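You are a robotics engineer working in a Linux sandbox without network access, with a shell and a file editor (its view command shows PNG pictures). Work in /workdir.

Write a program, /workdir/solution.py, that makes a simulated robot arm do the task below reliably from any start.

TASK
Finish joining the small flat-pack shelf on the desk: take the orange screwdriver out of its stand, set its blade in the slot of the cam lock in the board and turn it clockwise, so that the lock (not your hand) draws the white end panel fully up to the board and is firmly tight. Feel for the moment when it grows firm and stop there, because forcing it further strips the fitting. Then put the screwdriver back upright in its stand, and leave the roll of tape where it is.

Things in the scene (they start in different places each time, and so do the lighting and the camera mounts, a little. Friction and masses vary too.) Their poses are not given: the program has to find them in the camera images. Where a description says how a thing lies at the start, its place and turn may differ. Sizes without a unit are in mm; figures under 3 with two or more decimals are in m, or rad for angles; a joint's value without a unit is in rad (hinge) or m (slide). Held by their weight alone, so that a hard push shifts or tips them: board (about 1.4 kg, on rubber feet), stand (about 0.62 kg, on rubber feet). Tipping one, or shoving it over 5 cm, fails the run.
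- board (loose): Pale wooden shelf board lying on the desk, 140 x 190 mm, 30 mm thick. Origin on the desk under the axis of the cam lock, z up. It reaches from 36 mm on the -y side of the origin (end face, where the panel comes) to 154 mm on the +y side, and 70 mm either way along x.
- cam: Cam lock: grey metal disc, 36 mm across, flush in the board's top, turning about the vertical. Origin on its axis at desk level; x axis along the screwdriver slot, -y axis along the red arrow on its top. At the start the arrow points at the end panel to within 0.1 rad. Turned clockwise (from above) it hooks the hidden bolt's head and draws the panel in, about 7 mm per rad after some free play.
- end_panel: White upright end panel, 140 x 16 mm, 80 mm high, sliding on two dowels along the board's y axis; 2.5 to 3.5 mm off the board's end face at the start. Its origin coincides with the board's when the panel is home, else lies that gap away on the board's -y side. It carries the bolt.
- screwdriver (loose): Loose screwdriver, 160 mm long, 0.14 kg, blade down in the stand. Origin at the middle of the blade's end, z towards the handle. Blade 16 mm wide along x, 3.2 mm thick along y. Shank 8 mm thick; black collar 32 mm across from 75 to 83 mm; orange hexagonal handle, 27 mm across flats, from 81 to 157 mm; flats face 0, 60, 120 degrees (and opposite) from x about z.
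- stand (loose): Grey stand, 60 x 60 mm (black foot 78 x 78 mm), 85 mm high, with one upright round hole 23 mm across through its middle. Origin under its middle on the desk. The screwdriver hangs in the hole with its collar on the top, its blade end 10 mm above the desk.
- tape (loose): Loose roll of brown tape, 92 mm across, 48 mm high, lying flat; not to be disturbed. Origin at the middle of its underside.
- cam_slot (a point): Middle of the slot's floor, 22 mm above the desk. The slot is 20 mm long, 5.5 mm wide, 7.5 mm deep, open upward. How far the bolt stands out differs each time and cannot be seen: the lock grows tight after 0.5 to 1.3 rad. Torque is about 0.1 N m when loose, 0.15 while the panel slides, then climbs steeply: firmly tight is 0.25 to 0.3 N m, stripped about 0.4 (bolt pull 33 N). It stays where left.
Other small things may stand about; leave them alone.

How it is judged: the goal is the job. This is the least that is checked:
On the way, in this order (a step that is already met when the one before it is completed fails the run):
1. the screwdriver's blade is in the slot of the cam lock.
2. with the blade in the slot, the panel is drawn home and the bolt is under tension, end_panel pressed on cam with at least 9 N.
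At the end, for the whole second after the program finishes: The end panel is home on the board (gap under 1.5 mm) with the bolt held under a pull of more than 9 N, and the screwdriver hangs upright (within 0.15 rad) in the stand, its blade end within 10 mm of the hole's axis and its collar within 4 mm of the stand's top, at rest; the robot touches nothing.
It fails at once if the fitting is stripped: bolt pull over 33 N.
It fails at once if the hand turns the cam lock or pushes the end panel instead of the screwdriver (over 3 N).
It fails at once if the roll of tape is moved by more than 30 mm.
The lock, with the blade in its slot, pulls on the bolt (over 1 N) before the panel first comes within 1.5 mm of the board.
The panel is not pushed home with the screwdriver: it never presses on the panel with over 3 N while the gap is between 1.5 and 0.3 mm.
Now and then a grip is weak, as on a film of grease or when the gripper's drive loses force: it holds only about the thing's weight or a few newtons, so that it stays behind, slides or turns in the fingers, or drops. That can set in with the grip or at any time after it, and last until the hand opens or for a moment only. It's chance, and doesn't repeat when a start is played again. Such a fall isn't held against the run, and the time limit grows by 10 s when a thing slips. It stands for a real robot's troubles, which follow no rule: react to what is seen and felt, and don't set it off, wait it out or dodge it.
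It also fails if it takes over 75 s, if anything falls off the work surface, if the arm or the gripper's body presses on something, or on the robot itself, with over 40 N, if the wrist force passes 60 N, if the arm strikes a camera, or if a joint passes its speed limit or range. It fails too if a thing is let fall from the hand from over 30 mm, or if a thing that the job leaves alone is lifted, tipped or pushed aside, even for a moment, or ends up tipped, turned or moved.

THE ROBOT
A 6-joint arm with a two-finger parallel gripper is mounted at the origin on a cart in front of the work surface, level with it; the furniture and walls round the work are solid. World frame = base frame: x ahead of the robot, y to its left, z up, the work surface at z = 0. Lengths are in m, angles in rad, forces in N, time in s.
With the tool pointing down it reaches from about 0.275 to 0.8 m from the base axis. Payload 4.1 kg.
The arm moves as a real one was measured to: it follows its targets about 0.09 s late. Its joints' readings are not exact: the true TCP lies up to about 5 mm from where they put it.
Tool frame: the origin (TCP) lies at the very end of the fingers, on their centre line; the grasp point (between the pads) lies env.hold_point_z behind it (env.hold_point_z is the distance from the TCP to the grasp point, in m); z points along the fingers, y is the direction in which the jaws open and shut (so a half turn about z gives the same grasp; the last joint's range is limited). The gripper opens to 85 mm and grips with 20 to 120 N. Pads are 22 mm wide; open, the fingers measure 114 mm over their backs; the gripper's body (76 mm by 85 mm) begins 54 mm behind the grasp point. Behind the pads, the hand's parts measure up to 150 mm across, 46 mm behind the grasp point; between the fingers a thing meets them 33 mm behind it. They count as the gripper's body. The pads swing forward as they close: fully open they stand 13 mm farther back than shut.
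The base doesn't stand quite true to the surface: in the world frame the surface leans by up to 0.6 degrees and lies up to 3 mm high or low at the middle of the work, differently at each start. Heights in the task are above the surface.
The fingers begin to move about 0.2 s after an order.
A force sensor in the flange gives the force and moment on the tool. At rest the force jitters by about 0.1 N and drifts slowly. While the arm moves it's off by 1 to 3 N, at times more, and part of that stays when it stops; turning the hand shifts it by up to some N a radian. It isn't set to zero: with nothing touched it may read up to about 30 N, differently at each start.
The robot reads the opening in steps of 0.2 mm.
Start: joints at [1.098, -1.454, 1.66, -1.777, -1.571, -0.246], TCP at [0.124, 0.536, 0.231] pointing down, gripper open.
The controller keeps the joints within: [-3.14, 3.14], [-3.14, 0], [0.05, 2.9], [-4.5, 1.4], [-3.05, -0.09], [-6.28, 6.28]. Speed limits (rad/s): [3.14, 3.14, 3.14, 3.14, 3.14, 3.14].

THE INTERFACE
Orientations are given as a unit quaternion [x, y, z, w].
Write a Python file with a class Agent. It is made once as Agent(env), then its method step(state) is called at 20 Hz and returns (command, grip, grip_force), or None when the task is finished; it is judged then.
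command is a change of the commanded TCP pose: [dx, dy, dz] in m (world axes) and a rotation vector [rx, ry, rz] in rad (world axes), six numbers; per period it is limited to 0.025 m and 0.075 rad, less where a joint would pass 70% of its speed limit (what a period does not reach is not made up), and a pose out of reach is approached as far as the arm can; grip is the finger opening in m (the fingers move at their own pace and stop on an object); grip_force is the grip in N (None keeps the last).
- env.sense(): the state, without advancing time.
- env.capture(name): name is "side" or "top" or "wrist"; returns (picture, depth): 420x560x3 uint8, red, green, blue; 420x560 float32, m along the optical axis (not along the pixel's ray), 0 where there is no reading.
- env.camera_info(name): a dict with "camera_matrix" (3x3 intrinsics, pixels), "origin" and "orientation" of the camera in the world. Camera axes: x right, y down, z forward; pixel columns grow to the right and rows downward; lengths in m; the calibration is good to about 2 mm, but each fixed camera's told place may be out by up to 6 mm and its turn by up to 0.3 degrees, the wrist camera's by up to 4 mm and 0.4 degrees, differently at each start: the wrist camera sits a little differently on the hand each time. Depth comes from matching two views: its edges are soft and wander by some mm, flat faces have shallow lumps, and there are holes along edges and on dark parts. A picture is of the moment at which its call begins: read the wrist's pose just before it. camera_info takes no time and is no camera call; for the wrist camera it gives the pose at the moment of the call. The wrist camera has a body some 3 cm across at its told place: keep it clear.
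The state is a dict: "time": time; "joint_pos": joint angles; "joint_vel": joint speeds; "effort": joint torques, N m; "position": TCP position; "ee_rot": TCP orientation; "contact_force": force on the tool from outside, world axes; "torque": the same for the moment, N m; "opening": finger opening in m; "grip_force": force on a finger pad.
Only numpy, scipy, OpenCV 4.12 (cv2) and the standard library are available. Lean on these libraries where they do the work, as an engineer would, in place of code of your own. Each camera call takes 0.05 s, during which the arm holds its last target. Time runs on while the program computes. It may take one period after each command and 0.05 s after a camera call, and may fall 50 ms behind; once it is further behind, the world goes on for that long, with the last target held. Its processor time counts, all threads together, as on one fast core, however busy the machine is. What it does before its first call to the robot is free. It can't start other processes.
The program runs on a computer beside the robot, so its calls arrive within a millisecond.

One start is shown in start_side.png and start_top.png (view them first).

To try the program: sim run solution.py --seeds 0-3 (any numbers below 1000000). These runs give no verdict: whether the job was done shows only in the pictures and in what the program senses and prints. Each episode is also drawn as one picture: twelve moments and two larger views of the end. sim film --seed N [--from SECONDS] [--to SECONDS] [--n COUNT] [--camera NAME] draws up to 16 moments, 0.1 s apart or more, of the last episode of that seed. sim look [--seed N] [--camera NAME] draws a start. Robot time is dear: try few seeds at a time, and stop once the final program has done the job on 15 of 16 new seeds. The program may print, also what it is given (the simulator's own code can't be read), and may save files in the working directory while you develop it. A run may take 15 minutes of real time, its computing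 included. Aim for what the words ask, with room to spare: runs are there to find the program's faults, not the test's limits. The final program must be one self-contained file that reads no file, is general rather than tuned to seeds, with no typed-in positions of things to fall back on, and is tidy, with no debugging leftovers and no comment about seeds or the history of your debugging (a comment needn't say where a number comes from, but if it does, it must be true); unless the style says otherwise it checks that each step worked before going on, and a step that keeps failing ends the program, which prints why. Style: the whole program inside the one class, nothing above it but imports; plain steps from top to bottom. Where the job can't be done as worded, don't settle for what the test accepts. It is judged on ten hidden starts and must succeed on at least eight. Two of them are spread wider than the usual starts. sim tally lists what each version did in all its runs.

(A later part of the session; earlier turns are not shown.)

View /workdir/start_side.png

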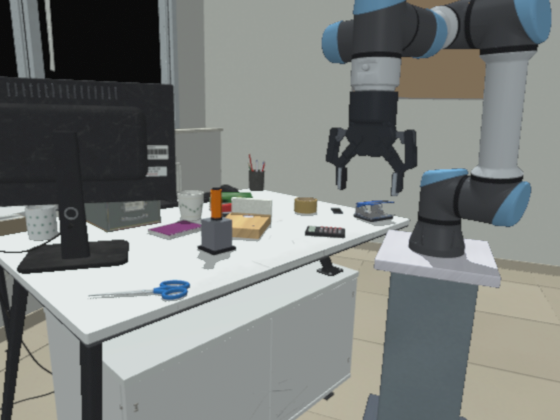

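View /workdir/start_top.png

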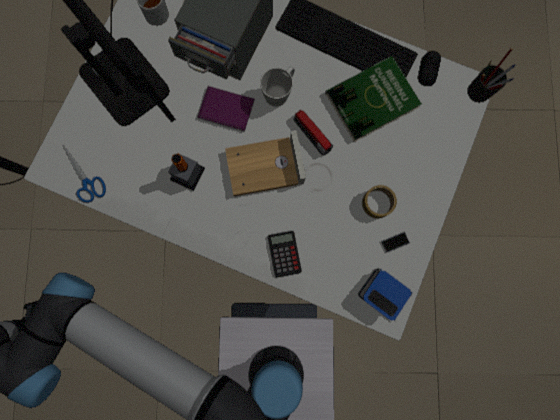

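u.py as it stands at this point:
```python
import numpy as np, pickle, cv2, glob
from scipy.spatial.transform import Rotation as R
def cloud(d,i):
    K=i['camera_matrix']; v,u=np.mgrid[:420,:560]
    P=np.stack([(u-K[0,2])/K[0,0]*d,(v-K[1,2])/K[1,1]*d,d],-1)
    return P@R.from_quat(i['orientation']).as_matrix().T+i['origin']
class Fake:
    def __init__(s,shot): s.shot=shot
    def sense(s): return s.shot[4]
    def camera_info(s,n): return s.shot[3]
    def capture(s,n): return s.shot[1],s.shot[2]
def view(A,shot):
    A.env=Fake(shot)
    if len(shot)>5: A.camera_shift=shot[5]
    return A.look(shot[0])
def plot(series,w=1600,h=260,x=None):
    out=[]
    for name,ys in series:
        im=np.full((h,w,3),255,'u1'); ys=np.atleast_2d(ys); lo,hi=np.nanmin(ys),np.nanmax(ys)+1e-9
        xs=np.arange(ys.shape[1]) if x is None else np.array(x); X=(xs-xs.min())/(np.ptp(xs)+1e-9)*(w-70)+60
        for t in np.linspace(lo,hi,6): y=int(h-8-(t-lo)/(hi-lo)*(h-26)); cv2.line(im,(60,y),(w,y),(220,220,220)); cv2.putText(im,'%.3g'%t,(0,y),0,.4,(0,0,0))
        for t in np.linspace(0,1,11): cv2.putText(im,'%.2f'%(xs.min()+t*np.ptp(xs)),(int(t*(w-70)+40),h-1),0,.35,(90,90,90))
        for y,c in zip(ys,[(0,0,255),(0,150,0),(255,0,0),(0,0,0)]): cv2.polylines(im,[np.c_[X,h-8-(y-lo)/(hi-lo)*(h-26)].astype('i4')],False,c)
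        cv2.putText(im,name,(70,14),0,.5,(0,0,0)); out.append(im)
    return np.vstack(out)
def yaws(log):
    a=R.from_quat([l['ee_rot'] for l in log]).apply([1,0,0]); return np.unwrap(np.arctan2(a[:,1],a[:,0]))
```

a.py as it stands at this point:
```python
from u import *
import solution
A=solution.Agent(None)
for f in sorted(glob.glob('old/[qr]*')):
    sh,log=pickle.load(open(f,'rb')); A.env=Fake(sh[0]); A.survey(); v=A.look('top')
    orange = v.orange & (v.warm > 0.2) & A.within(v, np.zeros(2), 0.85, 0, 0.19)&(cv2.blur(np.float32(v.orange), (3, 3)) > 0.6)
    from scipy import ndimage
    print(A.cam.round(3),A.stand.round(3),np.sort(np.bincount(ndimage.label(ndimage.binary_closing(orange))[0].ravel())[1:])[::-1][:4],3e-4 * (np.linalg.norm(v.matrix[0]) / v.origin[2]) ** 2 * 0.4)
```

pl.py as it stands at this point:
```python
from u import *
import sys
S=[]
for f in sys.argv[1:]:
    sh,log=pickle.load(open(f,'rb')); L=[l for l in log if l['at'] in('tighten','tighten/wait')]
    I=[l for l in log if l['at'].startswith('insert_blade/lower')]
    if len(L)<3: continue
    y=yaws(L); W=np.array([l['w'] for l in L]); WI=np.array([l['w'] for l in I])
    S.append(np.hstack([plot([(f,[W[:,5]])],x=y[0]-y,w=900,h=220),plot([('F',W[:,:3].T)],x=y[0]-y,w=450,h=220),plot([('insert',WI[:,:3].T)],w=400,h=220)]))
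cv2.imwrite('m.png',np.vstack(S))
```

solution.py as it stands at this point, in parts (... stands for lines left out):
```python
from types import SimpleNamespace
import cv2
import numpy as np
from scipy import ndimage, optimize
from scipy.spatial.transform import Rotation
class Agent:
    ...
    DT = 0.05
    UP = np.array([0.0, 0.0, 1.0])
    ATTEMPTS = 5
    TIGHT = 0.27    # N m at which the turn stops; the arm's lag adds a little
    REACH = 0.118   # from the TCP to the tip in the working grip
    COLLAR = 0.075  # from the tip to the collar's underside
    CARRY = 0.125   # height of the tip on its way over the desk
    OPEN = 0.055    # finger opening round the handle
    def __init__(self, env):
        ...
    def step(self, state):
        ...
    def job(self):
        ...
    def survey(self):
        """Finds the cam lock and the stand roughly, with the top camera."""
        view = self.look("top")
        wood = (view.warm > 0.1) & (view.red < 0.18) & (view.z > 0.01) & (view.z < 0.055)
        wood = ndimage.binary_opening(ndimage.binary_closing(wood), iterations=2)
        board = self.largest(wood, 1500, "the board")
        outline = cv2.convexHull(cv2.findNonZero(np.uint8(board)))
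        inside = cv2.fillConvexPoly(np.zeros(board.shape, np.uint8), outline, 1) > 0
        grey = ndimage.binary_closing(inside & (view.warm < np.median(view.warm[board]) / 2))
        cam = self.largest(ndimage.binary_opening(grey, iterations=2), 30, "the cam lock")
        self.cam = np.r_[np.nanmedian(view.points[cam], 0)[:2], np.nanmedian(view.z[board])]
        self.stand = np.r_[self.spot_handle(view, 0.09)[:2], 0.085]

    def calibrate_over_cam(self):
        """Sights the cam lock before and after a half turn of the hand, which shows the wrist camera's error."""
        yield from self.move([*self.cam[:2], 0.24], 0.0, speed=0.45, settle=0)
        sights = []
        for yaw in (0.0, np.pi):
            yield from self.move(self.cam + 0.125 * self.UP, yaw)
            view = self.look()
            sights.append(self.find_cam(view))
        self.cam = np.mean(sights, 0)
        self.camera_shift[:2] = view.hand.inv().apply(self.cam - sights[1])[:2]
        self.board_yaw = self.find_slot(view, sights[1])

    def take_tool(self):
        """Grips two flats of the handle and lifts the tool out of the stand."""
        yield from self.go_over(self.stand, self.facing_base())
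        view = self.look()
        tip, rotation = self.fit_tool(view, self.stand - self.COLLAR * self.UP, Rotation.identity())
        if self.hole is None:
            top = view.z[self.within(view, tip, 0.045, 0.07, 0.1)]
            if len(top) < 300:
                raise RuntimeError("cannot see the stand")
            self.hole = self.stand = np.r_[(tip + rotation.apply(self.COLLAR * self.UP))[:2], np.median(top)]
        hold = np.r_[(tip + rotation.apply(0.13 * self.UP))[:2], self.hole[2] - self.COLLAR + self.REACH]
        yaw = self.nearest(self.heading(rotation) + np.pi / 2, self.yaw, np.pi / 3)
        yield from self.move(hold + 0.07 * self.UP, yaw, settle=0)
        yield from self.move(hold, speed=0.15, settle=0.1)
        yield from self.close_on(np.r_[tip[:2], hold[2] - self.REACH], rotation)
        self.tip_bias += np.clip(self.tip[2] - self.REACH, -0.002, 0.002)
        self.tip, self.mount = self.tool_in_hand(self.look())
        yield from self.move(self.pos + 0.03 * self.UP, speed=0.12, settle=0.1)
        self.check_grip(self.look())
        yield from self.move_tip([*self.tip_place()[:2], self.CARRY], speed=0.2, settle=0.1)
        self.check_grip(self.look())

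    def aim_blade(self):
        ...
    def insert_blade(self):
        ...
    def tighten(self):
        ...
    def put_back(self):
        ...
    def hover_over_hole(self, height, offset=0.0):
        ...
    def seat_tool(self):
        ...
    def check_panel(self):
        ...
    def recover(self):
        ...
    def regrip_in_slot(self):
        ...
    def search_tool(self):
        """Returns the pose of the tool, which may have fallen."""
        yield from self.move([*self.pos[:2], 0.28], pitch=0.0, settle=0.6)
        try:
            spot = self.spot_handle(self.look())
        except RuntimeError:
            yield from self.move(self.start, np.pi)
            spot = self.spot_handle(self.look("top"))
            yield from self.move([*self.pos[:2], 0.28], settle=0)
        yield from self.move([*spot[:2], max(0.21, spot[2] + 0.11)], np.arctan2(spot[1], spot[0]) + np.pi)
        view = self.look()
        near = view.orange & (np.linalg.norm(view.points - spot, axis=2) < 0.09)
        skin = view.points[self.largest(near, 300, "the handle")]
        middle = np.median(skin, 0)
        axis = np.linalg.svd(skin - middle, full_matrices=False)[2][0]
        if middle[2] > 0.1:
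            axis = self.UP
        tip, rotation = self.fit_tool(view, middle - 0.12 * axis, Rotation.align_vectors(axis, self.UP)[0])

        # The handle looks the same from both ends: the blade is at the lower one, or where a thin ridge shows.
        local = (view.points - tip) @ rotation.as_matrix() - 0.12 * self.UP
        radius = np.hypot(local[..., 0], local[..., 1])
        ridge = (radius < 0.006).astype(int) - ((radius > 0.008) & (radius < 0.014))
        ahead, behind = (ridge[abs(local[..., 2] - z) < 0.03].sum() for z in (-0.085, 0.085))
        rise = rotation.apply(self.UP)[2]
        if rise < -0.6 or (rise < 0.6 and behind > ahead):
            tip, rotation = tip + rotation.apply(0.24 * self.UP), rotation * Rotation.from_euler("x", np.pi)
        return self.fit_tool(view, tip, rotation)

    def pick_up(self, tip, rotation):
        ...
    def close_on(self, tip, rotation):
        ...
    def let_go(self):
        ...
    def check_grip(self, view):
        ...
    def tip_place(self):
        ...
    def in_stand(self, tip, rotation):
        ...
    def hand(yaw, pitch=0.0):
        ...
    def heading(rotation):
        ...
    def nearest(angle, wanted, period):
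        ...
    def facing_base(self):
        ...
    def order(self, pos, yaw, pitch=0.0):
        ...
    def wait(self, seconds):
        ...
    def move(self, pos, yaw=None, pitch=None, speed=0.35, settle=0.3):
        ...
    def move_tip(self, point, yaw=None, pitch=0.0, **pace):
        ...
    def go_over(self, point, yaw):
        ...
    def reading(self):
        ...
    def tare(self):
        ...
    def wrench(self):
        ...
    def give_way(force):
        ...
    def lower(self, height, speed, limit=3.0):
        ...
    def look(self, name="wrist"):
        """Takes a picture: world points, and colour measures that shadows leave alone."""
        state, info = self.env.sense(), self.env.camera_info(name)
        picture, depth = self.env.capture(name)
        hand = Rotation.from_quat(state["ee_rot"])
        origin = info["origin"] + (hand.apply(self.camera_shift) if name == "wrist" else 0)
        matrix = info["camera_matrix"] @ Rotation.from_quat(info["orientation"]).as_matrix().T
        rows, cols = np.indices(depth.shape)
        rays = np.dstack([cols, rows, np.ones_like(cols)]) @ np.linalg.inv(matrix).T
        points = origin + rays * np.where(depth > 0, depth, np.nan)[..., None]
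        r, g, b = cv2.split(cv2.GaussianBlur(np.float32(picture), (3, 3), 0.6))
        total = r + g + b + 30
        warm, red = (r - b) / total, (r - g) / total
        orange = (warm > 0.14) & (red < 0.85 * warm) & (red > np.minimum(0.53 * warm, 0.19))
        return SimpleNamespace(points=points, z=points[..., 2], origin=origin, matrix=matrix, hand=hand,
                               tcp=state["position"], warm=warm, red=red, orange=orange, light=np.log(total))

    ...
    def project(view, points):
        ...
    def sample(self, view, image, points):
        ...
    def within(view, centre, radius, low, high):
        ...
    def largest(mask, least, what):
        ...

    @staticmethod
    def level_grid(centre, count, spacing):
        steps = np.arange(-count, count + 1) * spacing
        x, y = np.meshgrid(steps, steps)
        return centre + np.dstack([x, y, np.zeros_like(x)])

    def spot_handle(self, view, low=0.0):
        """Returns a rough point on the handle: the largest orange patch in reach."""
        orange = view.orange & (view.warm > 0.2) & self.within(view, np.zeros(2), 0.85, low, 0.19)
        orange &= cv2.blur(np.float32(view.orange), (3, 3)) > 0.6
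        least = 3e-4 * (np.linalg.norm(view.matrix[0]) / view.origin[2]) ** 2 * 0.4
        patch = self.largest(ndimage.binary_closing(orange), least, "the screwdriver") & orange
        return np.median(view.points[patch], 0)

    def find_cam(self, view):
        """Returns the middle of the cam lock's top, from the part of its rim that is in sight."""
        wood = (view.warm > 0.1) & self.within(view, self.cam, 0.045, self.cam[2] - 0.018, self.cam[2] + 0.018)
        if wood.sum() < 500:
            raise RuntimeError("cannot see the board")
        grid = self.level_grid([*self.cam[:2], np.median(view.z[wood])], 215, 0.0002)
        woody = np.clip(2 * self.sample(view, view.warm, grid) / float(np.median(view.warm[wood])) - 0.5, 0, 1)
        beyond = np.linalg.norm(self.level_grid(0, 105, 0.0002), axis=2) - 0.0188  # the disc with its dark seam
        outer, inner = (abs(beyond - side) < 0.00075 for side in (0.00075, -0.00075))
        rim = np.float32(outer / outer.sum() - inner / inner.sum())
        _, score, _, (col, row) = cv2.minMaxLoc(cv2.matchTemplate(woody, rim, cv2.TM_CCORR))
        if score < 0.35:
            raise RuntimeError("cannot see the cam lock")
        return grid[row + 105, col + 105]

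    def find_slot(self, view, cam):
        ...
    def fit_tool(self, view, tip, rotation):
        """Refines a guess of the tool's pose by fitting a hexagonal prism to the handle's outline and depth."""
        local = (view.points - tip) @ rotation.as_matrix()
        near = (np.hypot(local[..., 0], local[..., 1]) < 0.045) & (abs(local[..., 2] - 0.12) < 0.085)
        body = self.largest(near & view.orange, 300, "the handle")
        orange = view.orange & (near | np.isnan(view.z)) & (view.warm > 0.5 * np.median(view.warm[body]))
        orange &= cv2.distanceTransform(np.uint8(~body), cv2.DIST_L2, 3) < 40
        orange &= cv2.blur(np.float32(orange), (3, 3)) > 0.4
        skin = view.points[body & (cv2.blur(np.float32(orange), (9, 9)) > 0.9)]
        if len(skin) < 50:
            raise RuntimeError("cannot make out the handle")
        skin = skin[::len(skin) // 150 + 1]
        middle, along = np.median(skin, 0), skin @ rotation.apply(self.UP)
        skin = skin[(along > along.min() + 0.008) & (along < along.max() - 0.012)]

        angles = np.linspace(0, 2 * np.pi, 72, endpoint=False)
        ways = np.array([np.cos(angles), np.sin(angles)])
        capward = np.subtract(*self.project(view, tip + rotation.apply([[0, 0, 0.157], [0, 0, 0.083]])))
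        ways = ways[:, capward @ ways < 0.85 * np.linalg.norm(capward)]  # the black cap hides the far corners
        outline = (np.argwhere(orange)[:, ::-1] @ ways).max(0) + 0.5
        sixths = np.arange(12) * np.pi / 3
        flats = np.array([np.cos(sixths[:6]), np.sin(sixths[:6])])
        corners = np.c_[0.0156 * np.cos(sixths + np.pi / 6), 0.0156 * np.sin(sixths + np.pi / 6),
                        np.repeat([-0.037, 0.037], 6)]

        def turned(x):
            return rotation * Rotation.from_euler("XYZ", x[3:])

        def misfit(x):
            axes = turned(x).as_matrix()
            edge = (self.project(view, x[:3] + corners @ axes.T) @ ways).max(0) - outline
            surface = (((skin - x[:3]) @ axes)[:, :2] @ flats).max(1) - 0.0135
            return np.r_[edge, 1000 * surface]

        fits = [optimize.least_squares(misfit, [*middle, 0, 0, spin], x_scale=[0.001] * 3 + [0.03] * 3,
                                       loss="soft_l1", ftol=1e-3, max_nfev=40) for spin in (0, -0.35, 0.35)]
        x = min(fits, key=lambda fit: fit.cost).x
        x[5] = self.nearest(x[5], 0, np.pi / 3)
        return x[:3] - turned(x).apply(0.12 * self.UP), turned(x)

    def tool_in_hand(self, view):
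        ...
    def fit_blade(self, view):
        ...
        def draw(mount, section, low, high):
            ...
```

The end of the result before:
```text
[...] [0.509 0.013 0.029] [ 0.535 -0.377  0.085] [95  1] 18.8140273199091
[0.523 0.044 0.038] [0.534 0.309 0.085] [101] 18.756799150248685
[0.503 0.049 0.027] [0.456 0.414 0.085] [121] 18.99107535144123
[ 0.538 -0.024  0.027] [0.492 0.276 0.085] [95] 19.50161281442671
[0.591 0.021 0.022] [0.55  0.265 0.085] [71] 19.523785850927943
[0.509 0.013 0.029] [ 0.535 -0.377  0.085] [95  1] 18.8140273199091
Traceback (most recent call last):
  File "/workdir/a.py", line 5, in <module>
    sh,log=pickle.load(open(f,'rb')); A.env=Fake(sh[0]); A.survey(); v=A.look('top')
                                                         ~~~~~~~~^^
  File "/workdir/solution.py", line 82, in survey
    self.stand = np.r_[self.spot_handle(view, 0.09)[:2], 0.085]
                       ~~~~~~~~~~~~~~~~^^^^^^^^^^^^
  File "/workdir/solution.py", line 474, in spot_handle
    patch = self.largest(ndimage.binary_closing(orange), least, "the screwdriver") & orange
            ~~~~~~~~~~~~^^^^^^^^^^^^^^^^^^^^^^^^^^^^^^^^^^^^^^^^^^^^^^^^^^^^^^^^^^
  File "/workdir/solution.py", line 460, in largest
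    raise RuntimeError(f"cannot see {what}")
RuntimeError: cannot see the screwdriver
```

```bash
cd /workdir; cat > a.py <<'E'
from u import *
import solution
A=solution.Agent(None); rows=[]
for f in sorted(glob.glob('old/r*')):
    sh,log=pickle.load(open(f,'rb')); v=view(A,sh[0]); 
    c=A.project(v,np.r_[sh[4][4]['position'][:2],.12]).astype(int); sl=np.s_[c[1]-25:c[1]+25,c[0]-25:c[0]+25]
    g=lambda x:cv2.cvtColor(np.clip(np.nan_to_num(x),0,255).astype('u1'),8)
    rows.append(np.vstack([cv2.resize(i[sl],None,fx=5,fy=5,interpolation=0) for i in (cv2.convertScaleAbs(sh[0][1][...,::-1],alpha=1.7),g(v.warm*500+30),g(v.orange*255),g(v.z*1300+20))]))
cv2.imwrite('m.png',np.hstack(rows))
E
python3 a.py
```

View /workdir/m.png

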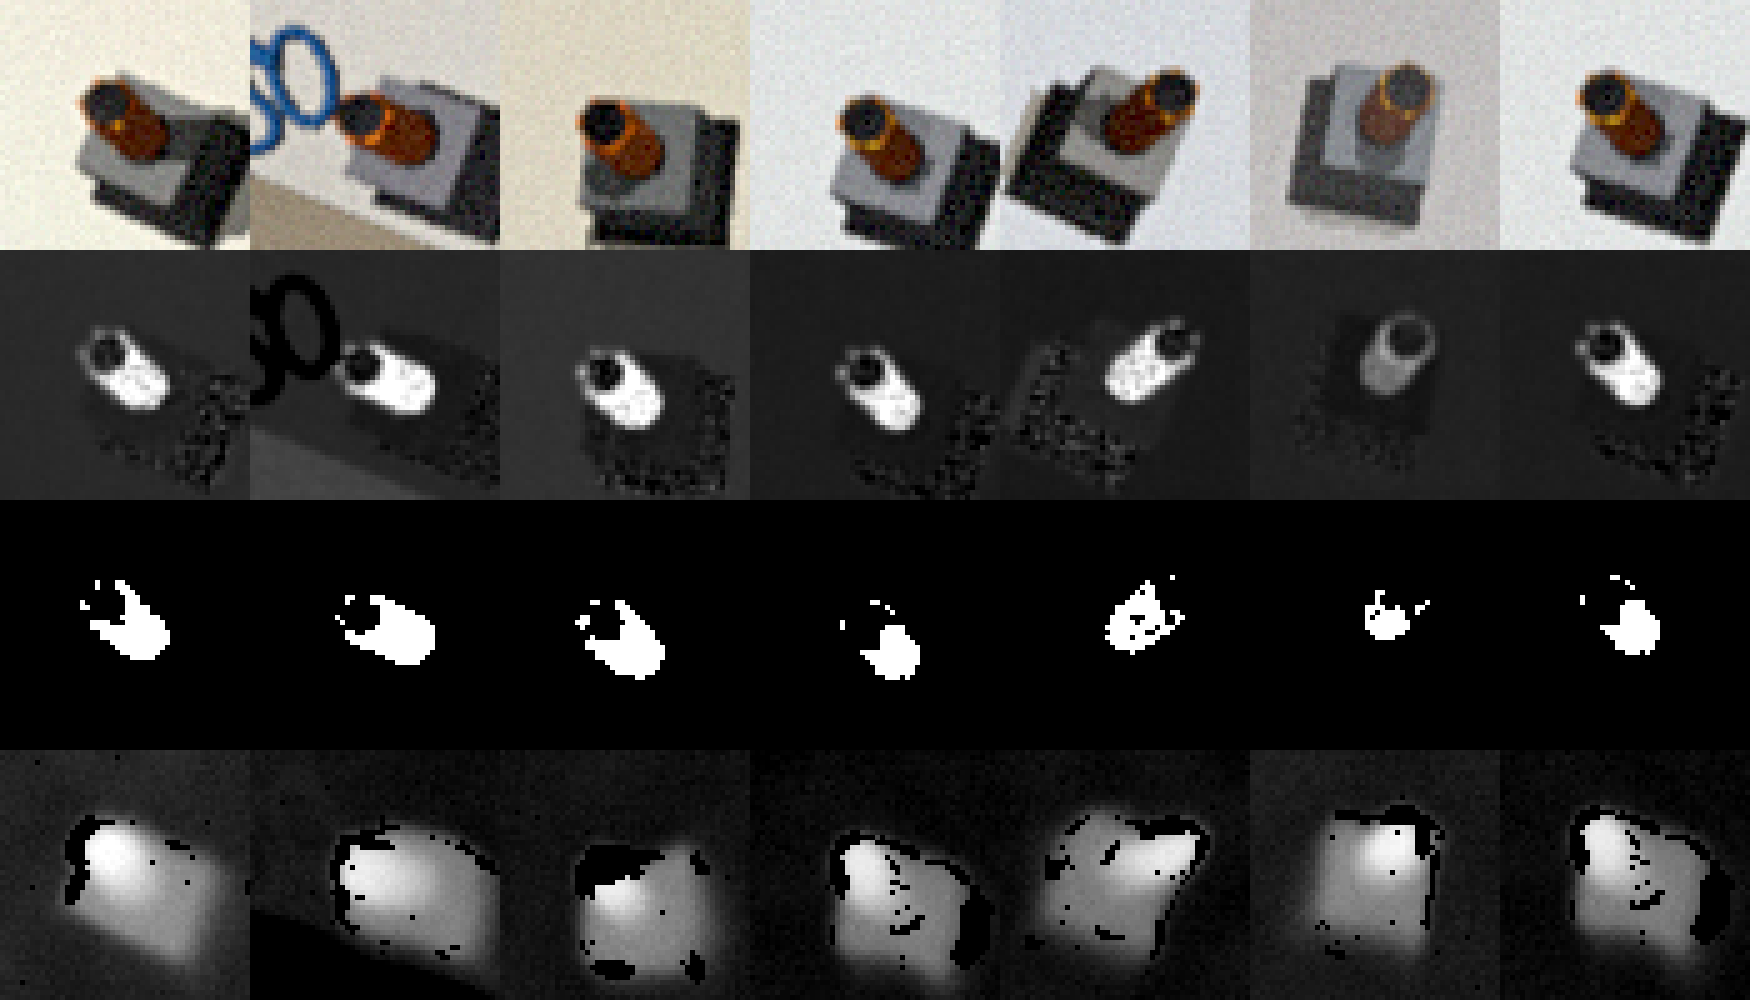

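```bash
cd /workdir; python3 - <<'E'
s=open('solution.py').read()
s=s.replace("self.spot_handle(view, 0.09)[:2]","self.spot_handle(view, (view.warm > 0.09) & (view.z > 0.09))[:2]")
a=s.index('    def spot_handle'); b=s.index('    def find_cam')
s=s[:a]+'''    def spot_handle(self, view, likely):
        """Returns a rough point on the handle: the middle of the largest likely patch within reach."""
        likely = likely & self.within(view, np.zeros(2), 0.85, 0.0, 0.19)
        least = 1e-4 * (np.linalg.norm(view.matrix[0]) / view.origin[2]) ** 2  # about 1 cm2, in pixels
        patch = self.largest(cv2.blur(np.float32(likely), (3, 3)) > 0.6, least, "the screwdriver")
        return np.median(view.points[patch & likely], 0)

'''+s[b:]
s=s.replace('''        try:
            spot = self.spot_handle(self.look())
        except RuntimeError:
            yield from self.move(self.start, np.pi)
            spot = self.spot_handle(self.look("top"))
''','''        view = self.look()
        try:
            spot = self.spot_handle(view, view.orange & (view.red > 0.14))
        except RuntimeError:
            yield from self.move(self.start, np.pi)
            view = self.look("top")
            spot = self.spot_handle(view, view.orange)
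''')
s=s.replace("orange = (warm > 0.14)","orange = (warm > 0.11)").replace("wood = (view.warm > 0.1) & (view.red < 0.18)","wood = (view.warm > 0.085) & (view.red < 0.18)")
open('solution.py','w').write(s)
E
cat > a.py <<'E'
from u import *
import solution
from scipy import ndimage
A=solution.Agent(None)
for f in sorted(glob.glob('old/[qr]*')):
    sh,log=pickle.load(open(f,'rb')); A.env=Fake(sh[0]); A.survey(); v=A.look('top'); out=[]
    for m in ((v.warm>.09)&(v.z>.09),v.orange):
        m=m&A.within(v, np.zeros(2), 0.85, 0, 0.19); out.append(np.sort(np.bincount(ndimage.label(cv2.blur(np.float32(m),(3,3))>.6)[0].ravel())[1:])[::-1][:4])
    print(A.cam.round(3),A.stand.round(3),out)
E
python3 a.py; cat solution.py rec.py > dev.py; sim run dev.py --seeds 5-10; python3 pl.py d/r*
```

View /workdir/m.png

```text
[0.523 0.044 0.038] [0.535 0.311 0.085] [array([123]), array([112])]
[0.509 0.013 0.029] [ 0.535 -0.378  0.085] [array([112]), array([90,  1])]
[0.523 0.044 0.038] [0.535 0.311 0.085] [array([123]), array([112])]
[0.503 0.049 0.027] [0.456 0.415 0.085] [array([127]), array([119])]
[ 0.538 -0.024  0.027] [0.491 0.276 0.085] [array([97,  6,  5]), array([94])]
[0.591 0.021 0.022] [0.55  0.268 0.085] [array([87,  3,  1]), array([64])]
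[0.509 0.013 0.029] [ 0.535 -0.378  0.085] [array([112]), array([90,  1])]
[0.541 0.021 0.032] [ 0.521 -0.197  0.085] [array([81]), array([50])]
[0.591 0.021 0.022] [0.55  0.268 0.085] [array([87,  3,  1]), array([64])]
seed 5: ran (37.77 s, 0.12 s of it while the program computed)
  peaks (forces smoothed over 0.04 s; joint_speed as a share of its limit): {'wrist_N': 8.19, 'joint_speed': 0.43}
  printed:
    Turned 0.94 rad, up to 0.299 N m
    Gap at the panel: 0.7 mm
    0.0: 0.1:calibrate_over_cam 7.1:take_tool 13.5:aim_blade 18.2:insert_blade 20.0:tighten 26.0:put_back 30.4:put_back/seat_tool 34.3:check_panel
    11.8:0.2,0.5,119.1 11.8:-0.5,0.5,118.0 12.4:-0.4,0.3,118.1 13.4:-0.6,0.4,117.9 15.6:-0.5,0.4,118.0 16.6:-0.5,0.5,117.9 18.0:-0.5,0.6,118.0 19.9:-0.3,0.4,118.0 25.1:-0.3,0.7,118.0 25.9:-0.4,0.7,118.0 26.7:-0.4,0.8,117.9 28.7:-0.4,0.6,118.0 30.3:-0.3,0.6,118.0
    log d/r18809059.pkl
seed 6: ran (38.6 s, 0.3 s of it while the program computed)
  peaks (forces smoothed over 0.04 s; joint_speed as a share of its limit): {'wrist_N': 7.81, 'joint_speed': 0.53}
  printed:
    Turned 1.18 rad, up to 0.281 N m
    Gap at the panel: 0.7 mm
    0.0: 0.1:calibrate_over_cam 7.2:take_tool 13.0:aim_blade 17.9:insert_blade 19.7:tighten 26.6:put_back 31.6:put_back/seat_tool 35.4:check_panel
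    11.2:1.6,0.0,118.4 11.2:1.6,0.2,117.9 12.0:1.1,-0.0,117.7 12.9:1.0,0.0,117.9 14.3:1.3,-0.1,117.9 15.3:1.1,-0.0,117.8 17.8:1.2,-0.2,118.0 19.6:1.2,-0.2,117.9 25.7:1.2,0.2,117.7 26.5:1.1,0.3,117.7 27.3:1.0,0.1,118.1 29.9:1.1,-0.0,118.0 31.5:1.3,-0.1,117.8
    log d/r18820550.pkl
seed 7: ran (41.31 s, 0.21 s of it while the program computed)
  peaks (forces smoothed over 0.04 s; joint_speed as a share of its limit): {'wrist_N': 11.85, 'joint_speed': 0.42}
  printed:
    Turned 1.47 rad, up to 0.268 N m
    Gap at the panel: 0.6 mm
    0.0: 0.2:calibrate_over_cam 6.8:take_tool 12.1:aim_blade 16.7:insert_blade 18.4:tighten 26.8:put_back 33.3:put_back/seat_tool 37.1:check_panel
    10.5:-2.2,0.3,119.7 10.5:-2.3,0.4,117.7 11.2:-2.3,0.3,117.8 12.0:-2.4,0.5,117.8 12.9:-2.0,0.4,118.0 13.9:-2.2,0.3,117.8 16.5:-2.4,0.3,117.8 18.3:-2.0,0.2,117.8 26.0:-2.2,0.6,117.8 26.7:-2.4,0.6,117.7 27.5:-2.3,0.4,117.8 31.7:-2.4,0.4,117.7 33.2:-2.2,0.3,117.7
    log d/r18828549.pkl
seed 8: ran (39.61 s, 0.26 s of it while the program computed)
  peaks (forces smoothed over 0.04 s; joint_speed as a share of its limit): {'wrist_N': 8.29, 'joint_speed': 0.42}
  printed:
    Turned 1.28 rad, up to 0.281 N m
    Gap at the panel: 0.4 mm
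    0.0: 0.2:calibrate_over_cam 7.1:take_tool 13.8:aim_blade 18.7:insert_blade 20.5:tighten 27.4:put_back 31.9:put_back/seat_tool 35.9:check_panel
    12.1:-0.5,0.0,119.4 12.1:-0.6,-0.2,118.1 12.8:-0.5,0.1,118.3 13.7:-0.8,0.0,118.0 16.0:-0.7,0.0,117.9 17.1:-0.5,0.3,118.1 18.6:-0.4,0.4,117.9 20.4:-0.6,0.3,118.1 26.5:-0.9,0.1,118.0 27.2:-0.8,0.1,118.0 28.1:-0.8,0.1,117.8 30.3:-0.8,-0.1,118.0 31.9:-0.8,0.2,118.1
    log d/r18827243.pkl
seed 9: ran (37.94 s, 0.29 s of it while the program computed)
  peaks (forces smoothed over 0.04 s; joint_speed as a share of its limit): {'wrist_N': 7.46, 'joint_speed': 0.55}
  printed:
    Turned 1.31 rad, up to 0.280 N m
    Gap at the panel: 0.4 mm
    0.0: 0.3:calibrate_over_cam 7.3:take_tool 13.4:aim_blade 17.6:insert_blade 19.4:tighten 27.2:put_back 31.1:put_back/seat_tool 34.9:check_panel
    11.6:-1.3,-0.8,119.8 11.6:-0.9,-0.9,118.1 12.4:-1.2,-0.6,117.8 13.3:-2.2,-0.5,117.7 15.0:1.8,-0.8,118.4 16.0:-0.2,-0.6,118.3 17.5:-0.6,-0.5,118.0 19.3:-0.8,-0.3,118.0 26.3:-0.8,-0.9,118.4 27.1:-0.9,-0.6,118.2 27.9:-0.9,-0.6,118.1 29.4:-1.3,-0.5,117.7 31.0:-1.3,-0.5,117.9
    log d/r18921683.pkl
seed 10: ran (46.63 s, 0.17 s of it while the program computed)
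  peaks (forces smoothed over 0.04 s; joint_speed as a share of its limit): {'wrist_N': 4.84, 'joint_speed': 0.42}
  printed:
    Setback at 11.6 s: the tool has slid in the fingers
    Turned 1.01 rad, up to 0.277 N m
    Gap at the panel: 0.9 mm
    0.0: 0.1:calibrate_over_cam 6.7:take_tool 11.7:recover 12.3:recover/seat_tool 14.7:take_tool 19.2:aim_blade 24.3:insert_blade 26.1:tighten 32.4:put_back 38.5:put_back/seat_tool 42.4:check_panel
    10.8:-0.7,-0.2,118.0 10.8:-0.6,-0.1,118.2 11.6:-0.1,-0.0,148.0 12.0:-0.0,-0.3,148.1 17.4:-0.1,0.2,118.3 17.4:0.1,0.4,118.1 18.2:-0.0,0.2,118.1 19.1:-0.1,0.2,118.1 20.6:0.3,0.4,118.1 21.6:0.3,0.4,118.0 24.2:0.2,0.3,118.0 26.0:0.2,0.4,118.0 31.6:0.1,0.6,118.0 32.3:0.2,0.1,117.9 33.1:0.1,0.1,118.0 36.9:0.2,0.5,118.1 38.4:-0.0,0.2,118.0
    log d/r18958694.pkl
seed 5 drawn, picture: /workdir/pics/film_18_5.png
seed 6 drawn, picture: /workdir/pics/film_18_6.png
seed 7 drawn, picture: /workdir/pics/film_18_7.png
seed 8 drawn, picture: /workdir/pics/film_18_8.png
seed 9 drawn, picture: /workdir/pics/film_18_9.png
seed 10 drawn, picture: /workdir/pics/film_18_10.png
6 run
```

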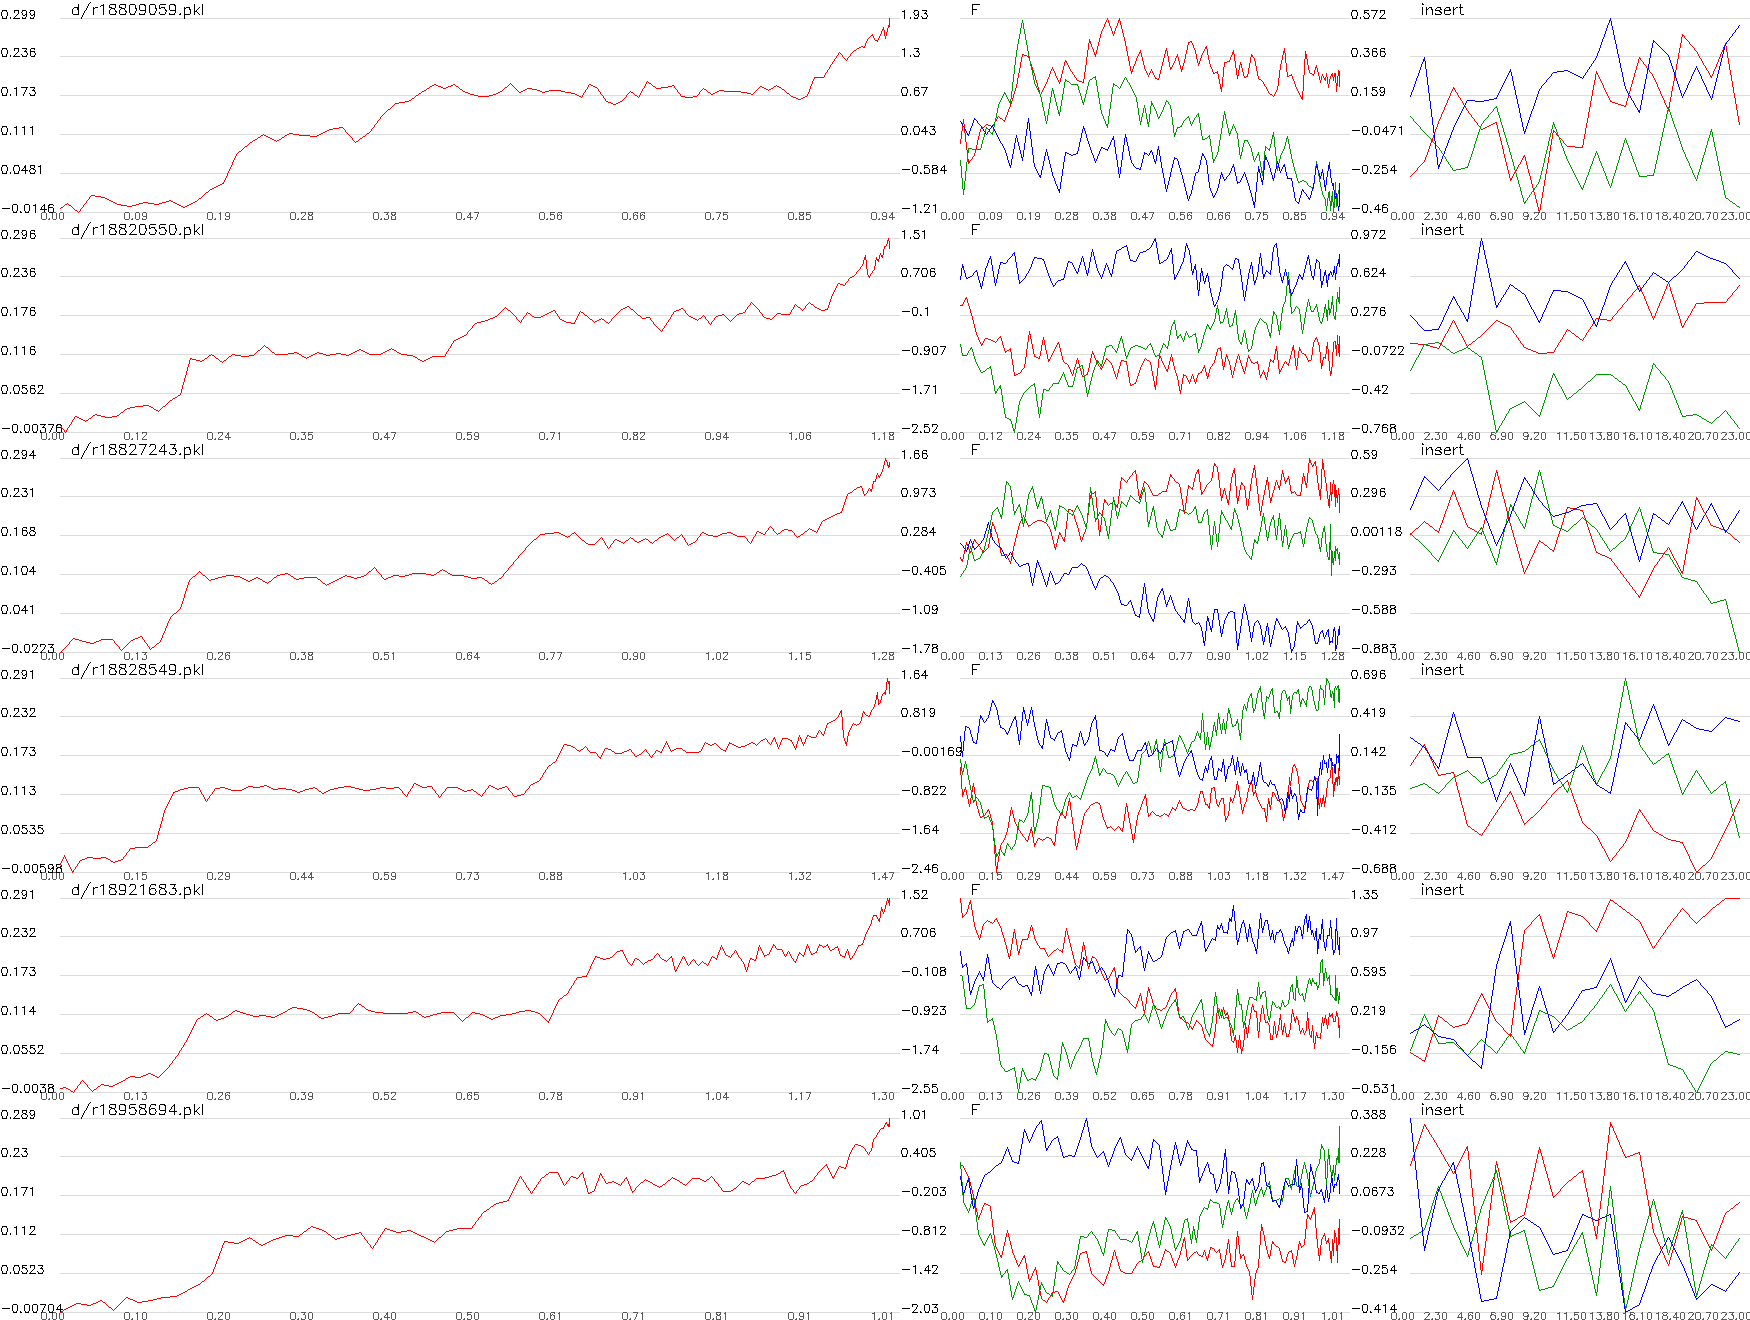

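```bash
cd /workdir; cat > a.py <<'E'
from u import *
import solution
A=solution.Agent(None); sh,log=pickle.load(open('d/r18921683.pkl','rb')); row=[];row2=[]
for s in sh[5:11]:
    v=view(A,s); im=s[1][...,::-1].copy(); row2.append(im[150:,160:450].copy()); im[v.orange,1]=200; row.append(im[150:,160:450])
S=[np.hstack(row),np.hstack(row2)]
for f in sorted(glob.glob('d/r*')):
    sh,log=pickle.load(open(f,'rb')); L=[l for l in log if l['at'].startswith('put_back/lower') or 'put_back/seat' in l['at']]
    S.append(plot([(f,np.array([l['w'][:3] for l in L]).T)],x=[l['time'] for l in L],w=1740,h=150))
cv2.imwrite('m.png',np.vstack(S))
E
python3 a.py
```

View /workdir/m.png

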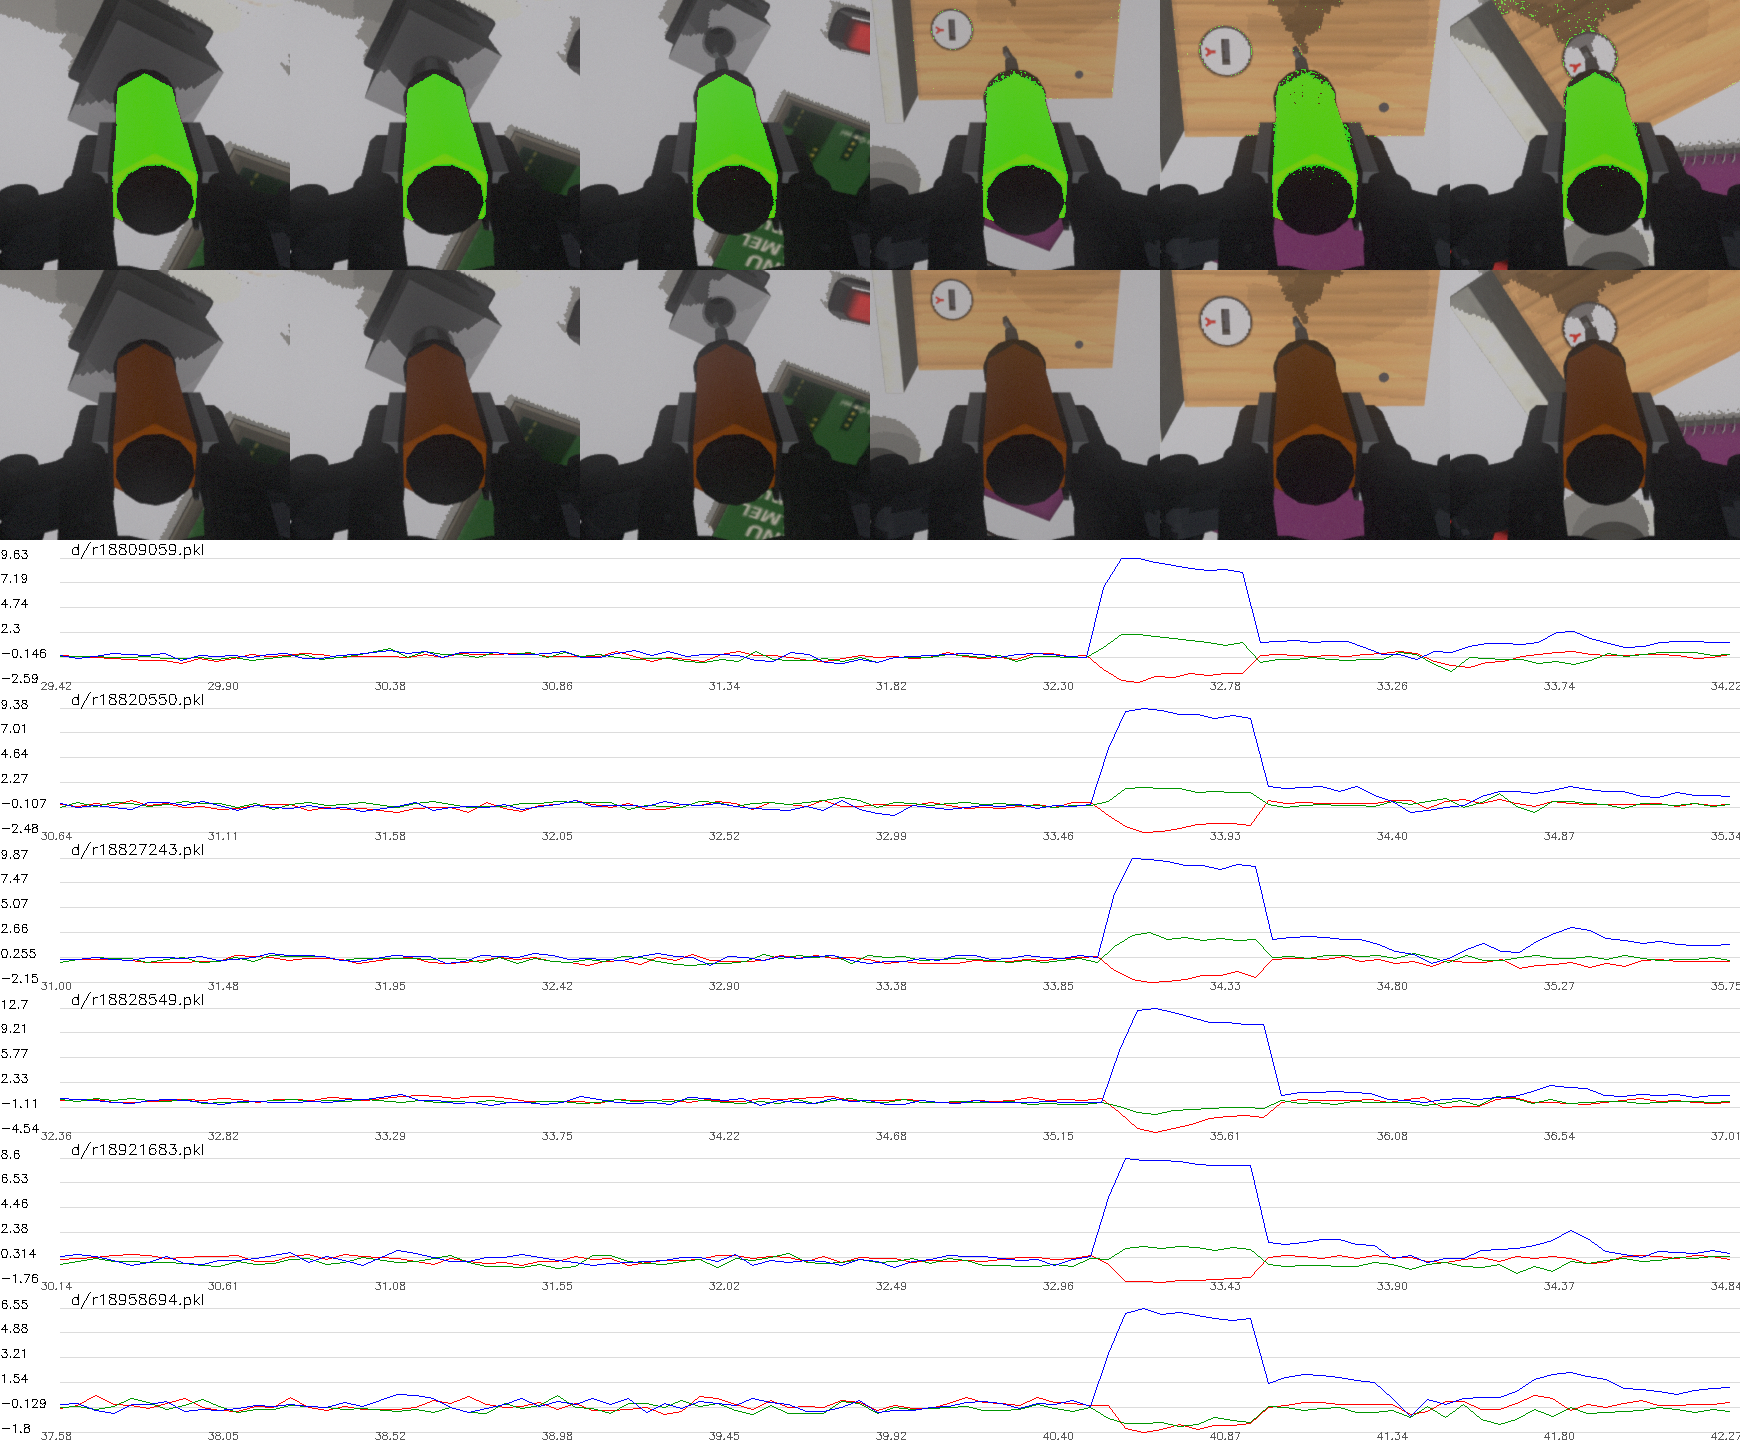

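```bash
cd /workdir; cat > a.py <<'E'
from u import *
src=open('solution.py').read()
logs=[pickle.load(open(f,'rb'))[0] for f in sorted(glob.glob('d/r*')+glob.glob('old/r17*'))]
np.set_printoptions(precision=1,suppress=True,linewidth=200)
for rep in ["(view.warm > 0.5 * np.median(view.warm[body]))","(view.red > 0.5 * np.median(view.red[body]))","(view.red > 0.6 * np.median(view.red[body]))","(view.warm > 0.6 * np.median(view.warm[body]))","(view.red > 0.55 * cv2.dilate(cv2.blur(view.red*body,(5,5)),np.ones((15,15))))"]:
    ns={}; exec(src.replace("(view.warm > 0.5 * np.median(view.warm[body]))",rep),ns); A=ns['Agent'](None); out=[]
    for sh in logs:
        T=[]
        for s in sh:
            if s[4]['opening']>.03: continue
            A.tip=np.array([0,0,.118]); A.mount=R.from_euler('xz',[np.pi,np.pi/2]); t,_=A.tool_in_hand(view(A,s))
            if t[2]<.13: T.append(t*1000)
        out.append([*np.ptp(T,axis=0),np.mean(T,0)[2]])
    print(rep); print(np.array(out).T)
E
OMP_NUM_THREADS=1 python3 a.py
```

```text
(view.warm > 0.5 * np.median(view.warm[body]))
[[  0.8   0.6   0.6   0.5   4.    1.1   0.8   0.4   1.6   0.9]
 [  0.5   0.5   0.6   0.3   0.6   0.8   0.5   0.4   0.3   0.3]
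 [  0.2   0.4   0.5   0.3   0.8   0.4   0.3   0.3   0.4   0.6]
 [119.1 118.3 119.4 119.5 119.8 118.3 118.9 117.8 118.9 118.9]]
(view.red > 0.5 * np.median(view.red[body]))
[[  0.7   1.    1.1 129.8 132.5   0.6   0.4   0.3   1.2   1.1]
 [  0.4   0.5   0.6   8.3  12.3   0.5   0.4   0.2   0.2   0.4]
 [  0.3   0.4   0.4  76.8  77.8   0.4   0.1   0.3   0.3   0.6]
 [119.  118.3 119.3 107.8 107.9 118.3 118.9 117.8 118.8 118.8]]
(view.red > 0.6 * np.median(view.red[body]))
[[129.2   0.8   0.7 128.4   2.8   0.9   0.5   0.4   1.2   0.8]
 [ 14.7   0.4   0.4  13.8   1.9   0.7   0.4   0.5   0.1   0.5]
 [ 74.2   0.4   0.4  76.6   0.8   0.4   0.3   0.2   0.2   0.6]
 [107.7 118.3 119.4  96.2 119.8 118.3 119.  117.9 118.9 118.8]]
(view.warm > 0.6 * np.median(view.warm[body]))
[[  0.6 130.4   0.5 127.1 126.8   0.9   0.5   0.7   1.9   1.8]
 [  0.6  16.    0.3  12.5  16.8   0.8   0.2   0.2   0.6   0.4]
 [  0.4  79.1   0.4  74.4  73.9   0.3   0.1   0.4   0.6   0.7]
 [119.1 112.2 119.5 113.9 114.2 118.4 119.  117.9 118.9 118.9]]
(view.red > 0.55 * cv2.dilate(cv2.blur(view.red*body,(5,5)),np.ones((15,15))))
[[  0.8 130.7  19.5 128.6   2.5   1.    0.6   0.6   0.7   1. ]
 [  0.5  18.2   3.3   5.    1.3   0.6   0.6   0.5   0.6   0.1]
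 [  0.3  81.9   3.4  77.3   0.6   0.4   0.2   0.2   0.2   0.4]
 [119.1 105.8 119.3 113.5 120.  118.3 119.  117.8 118.9 118.9]]
```

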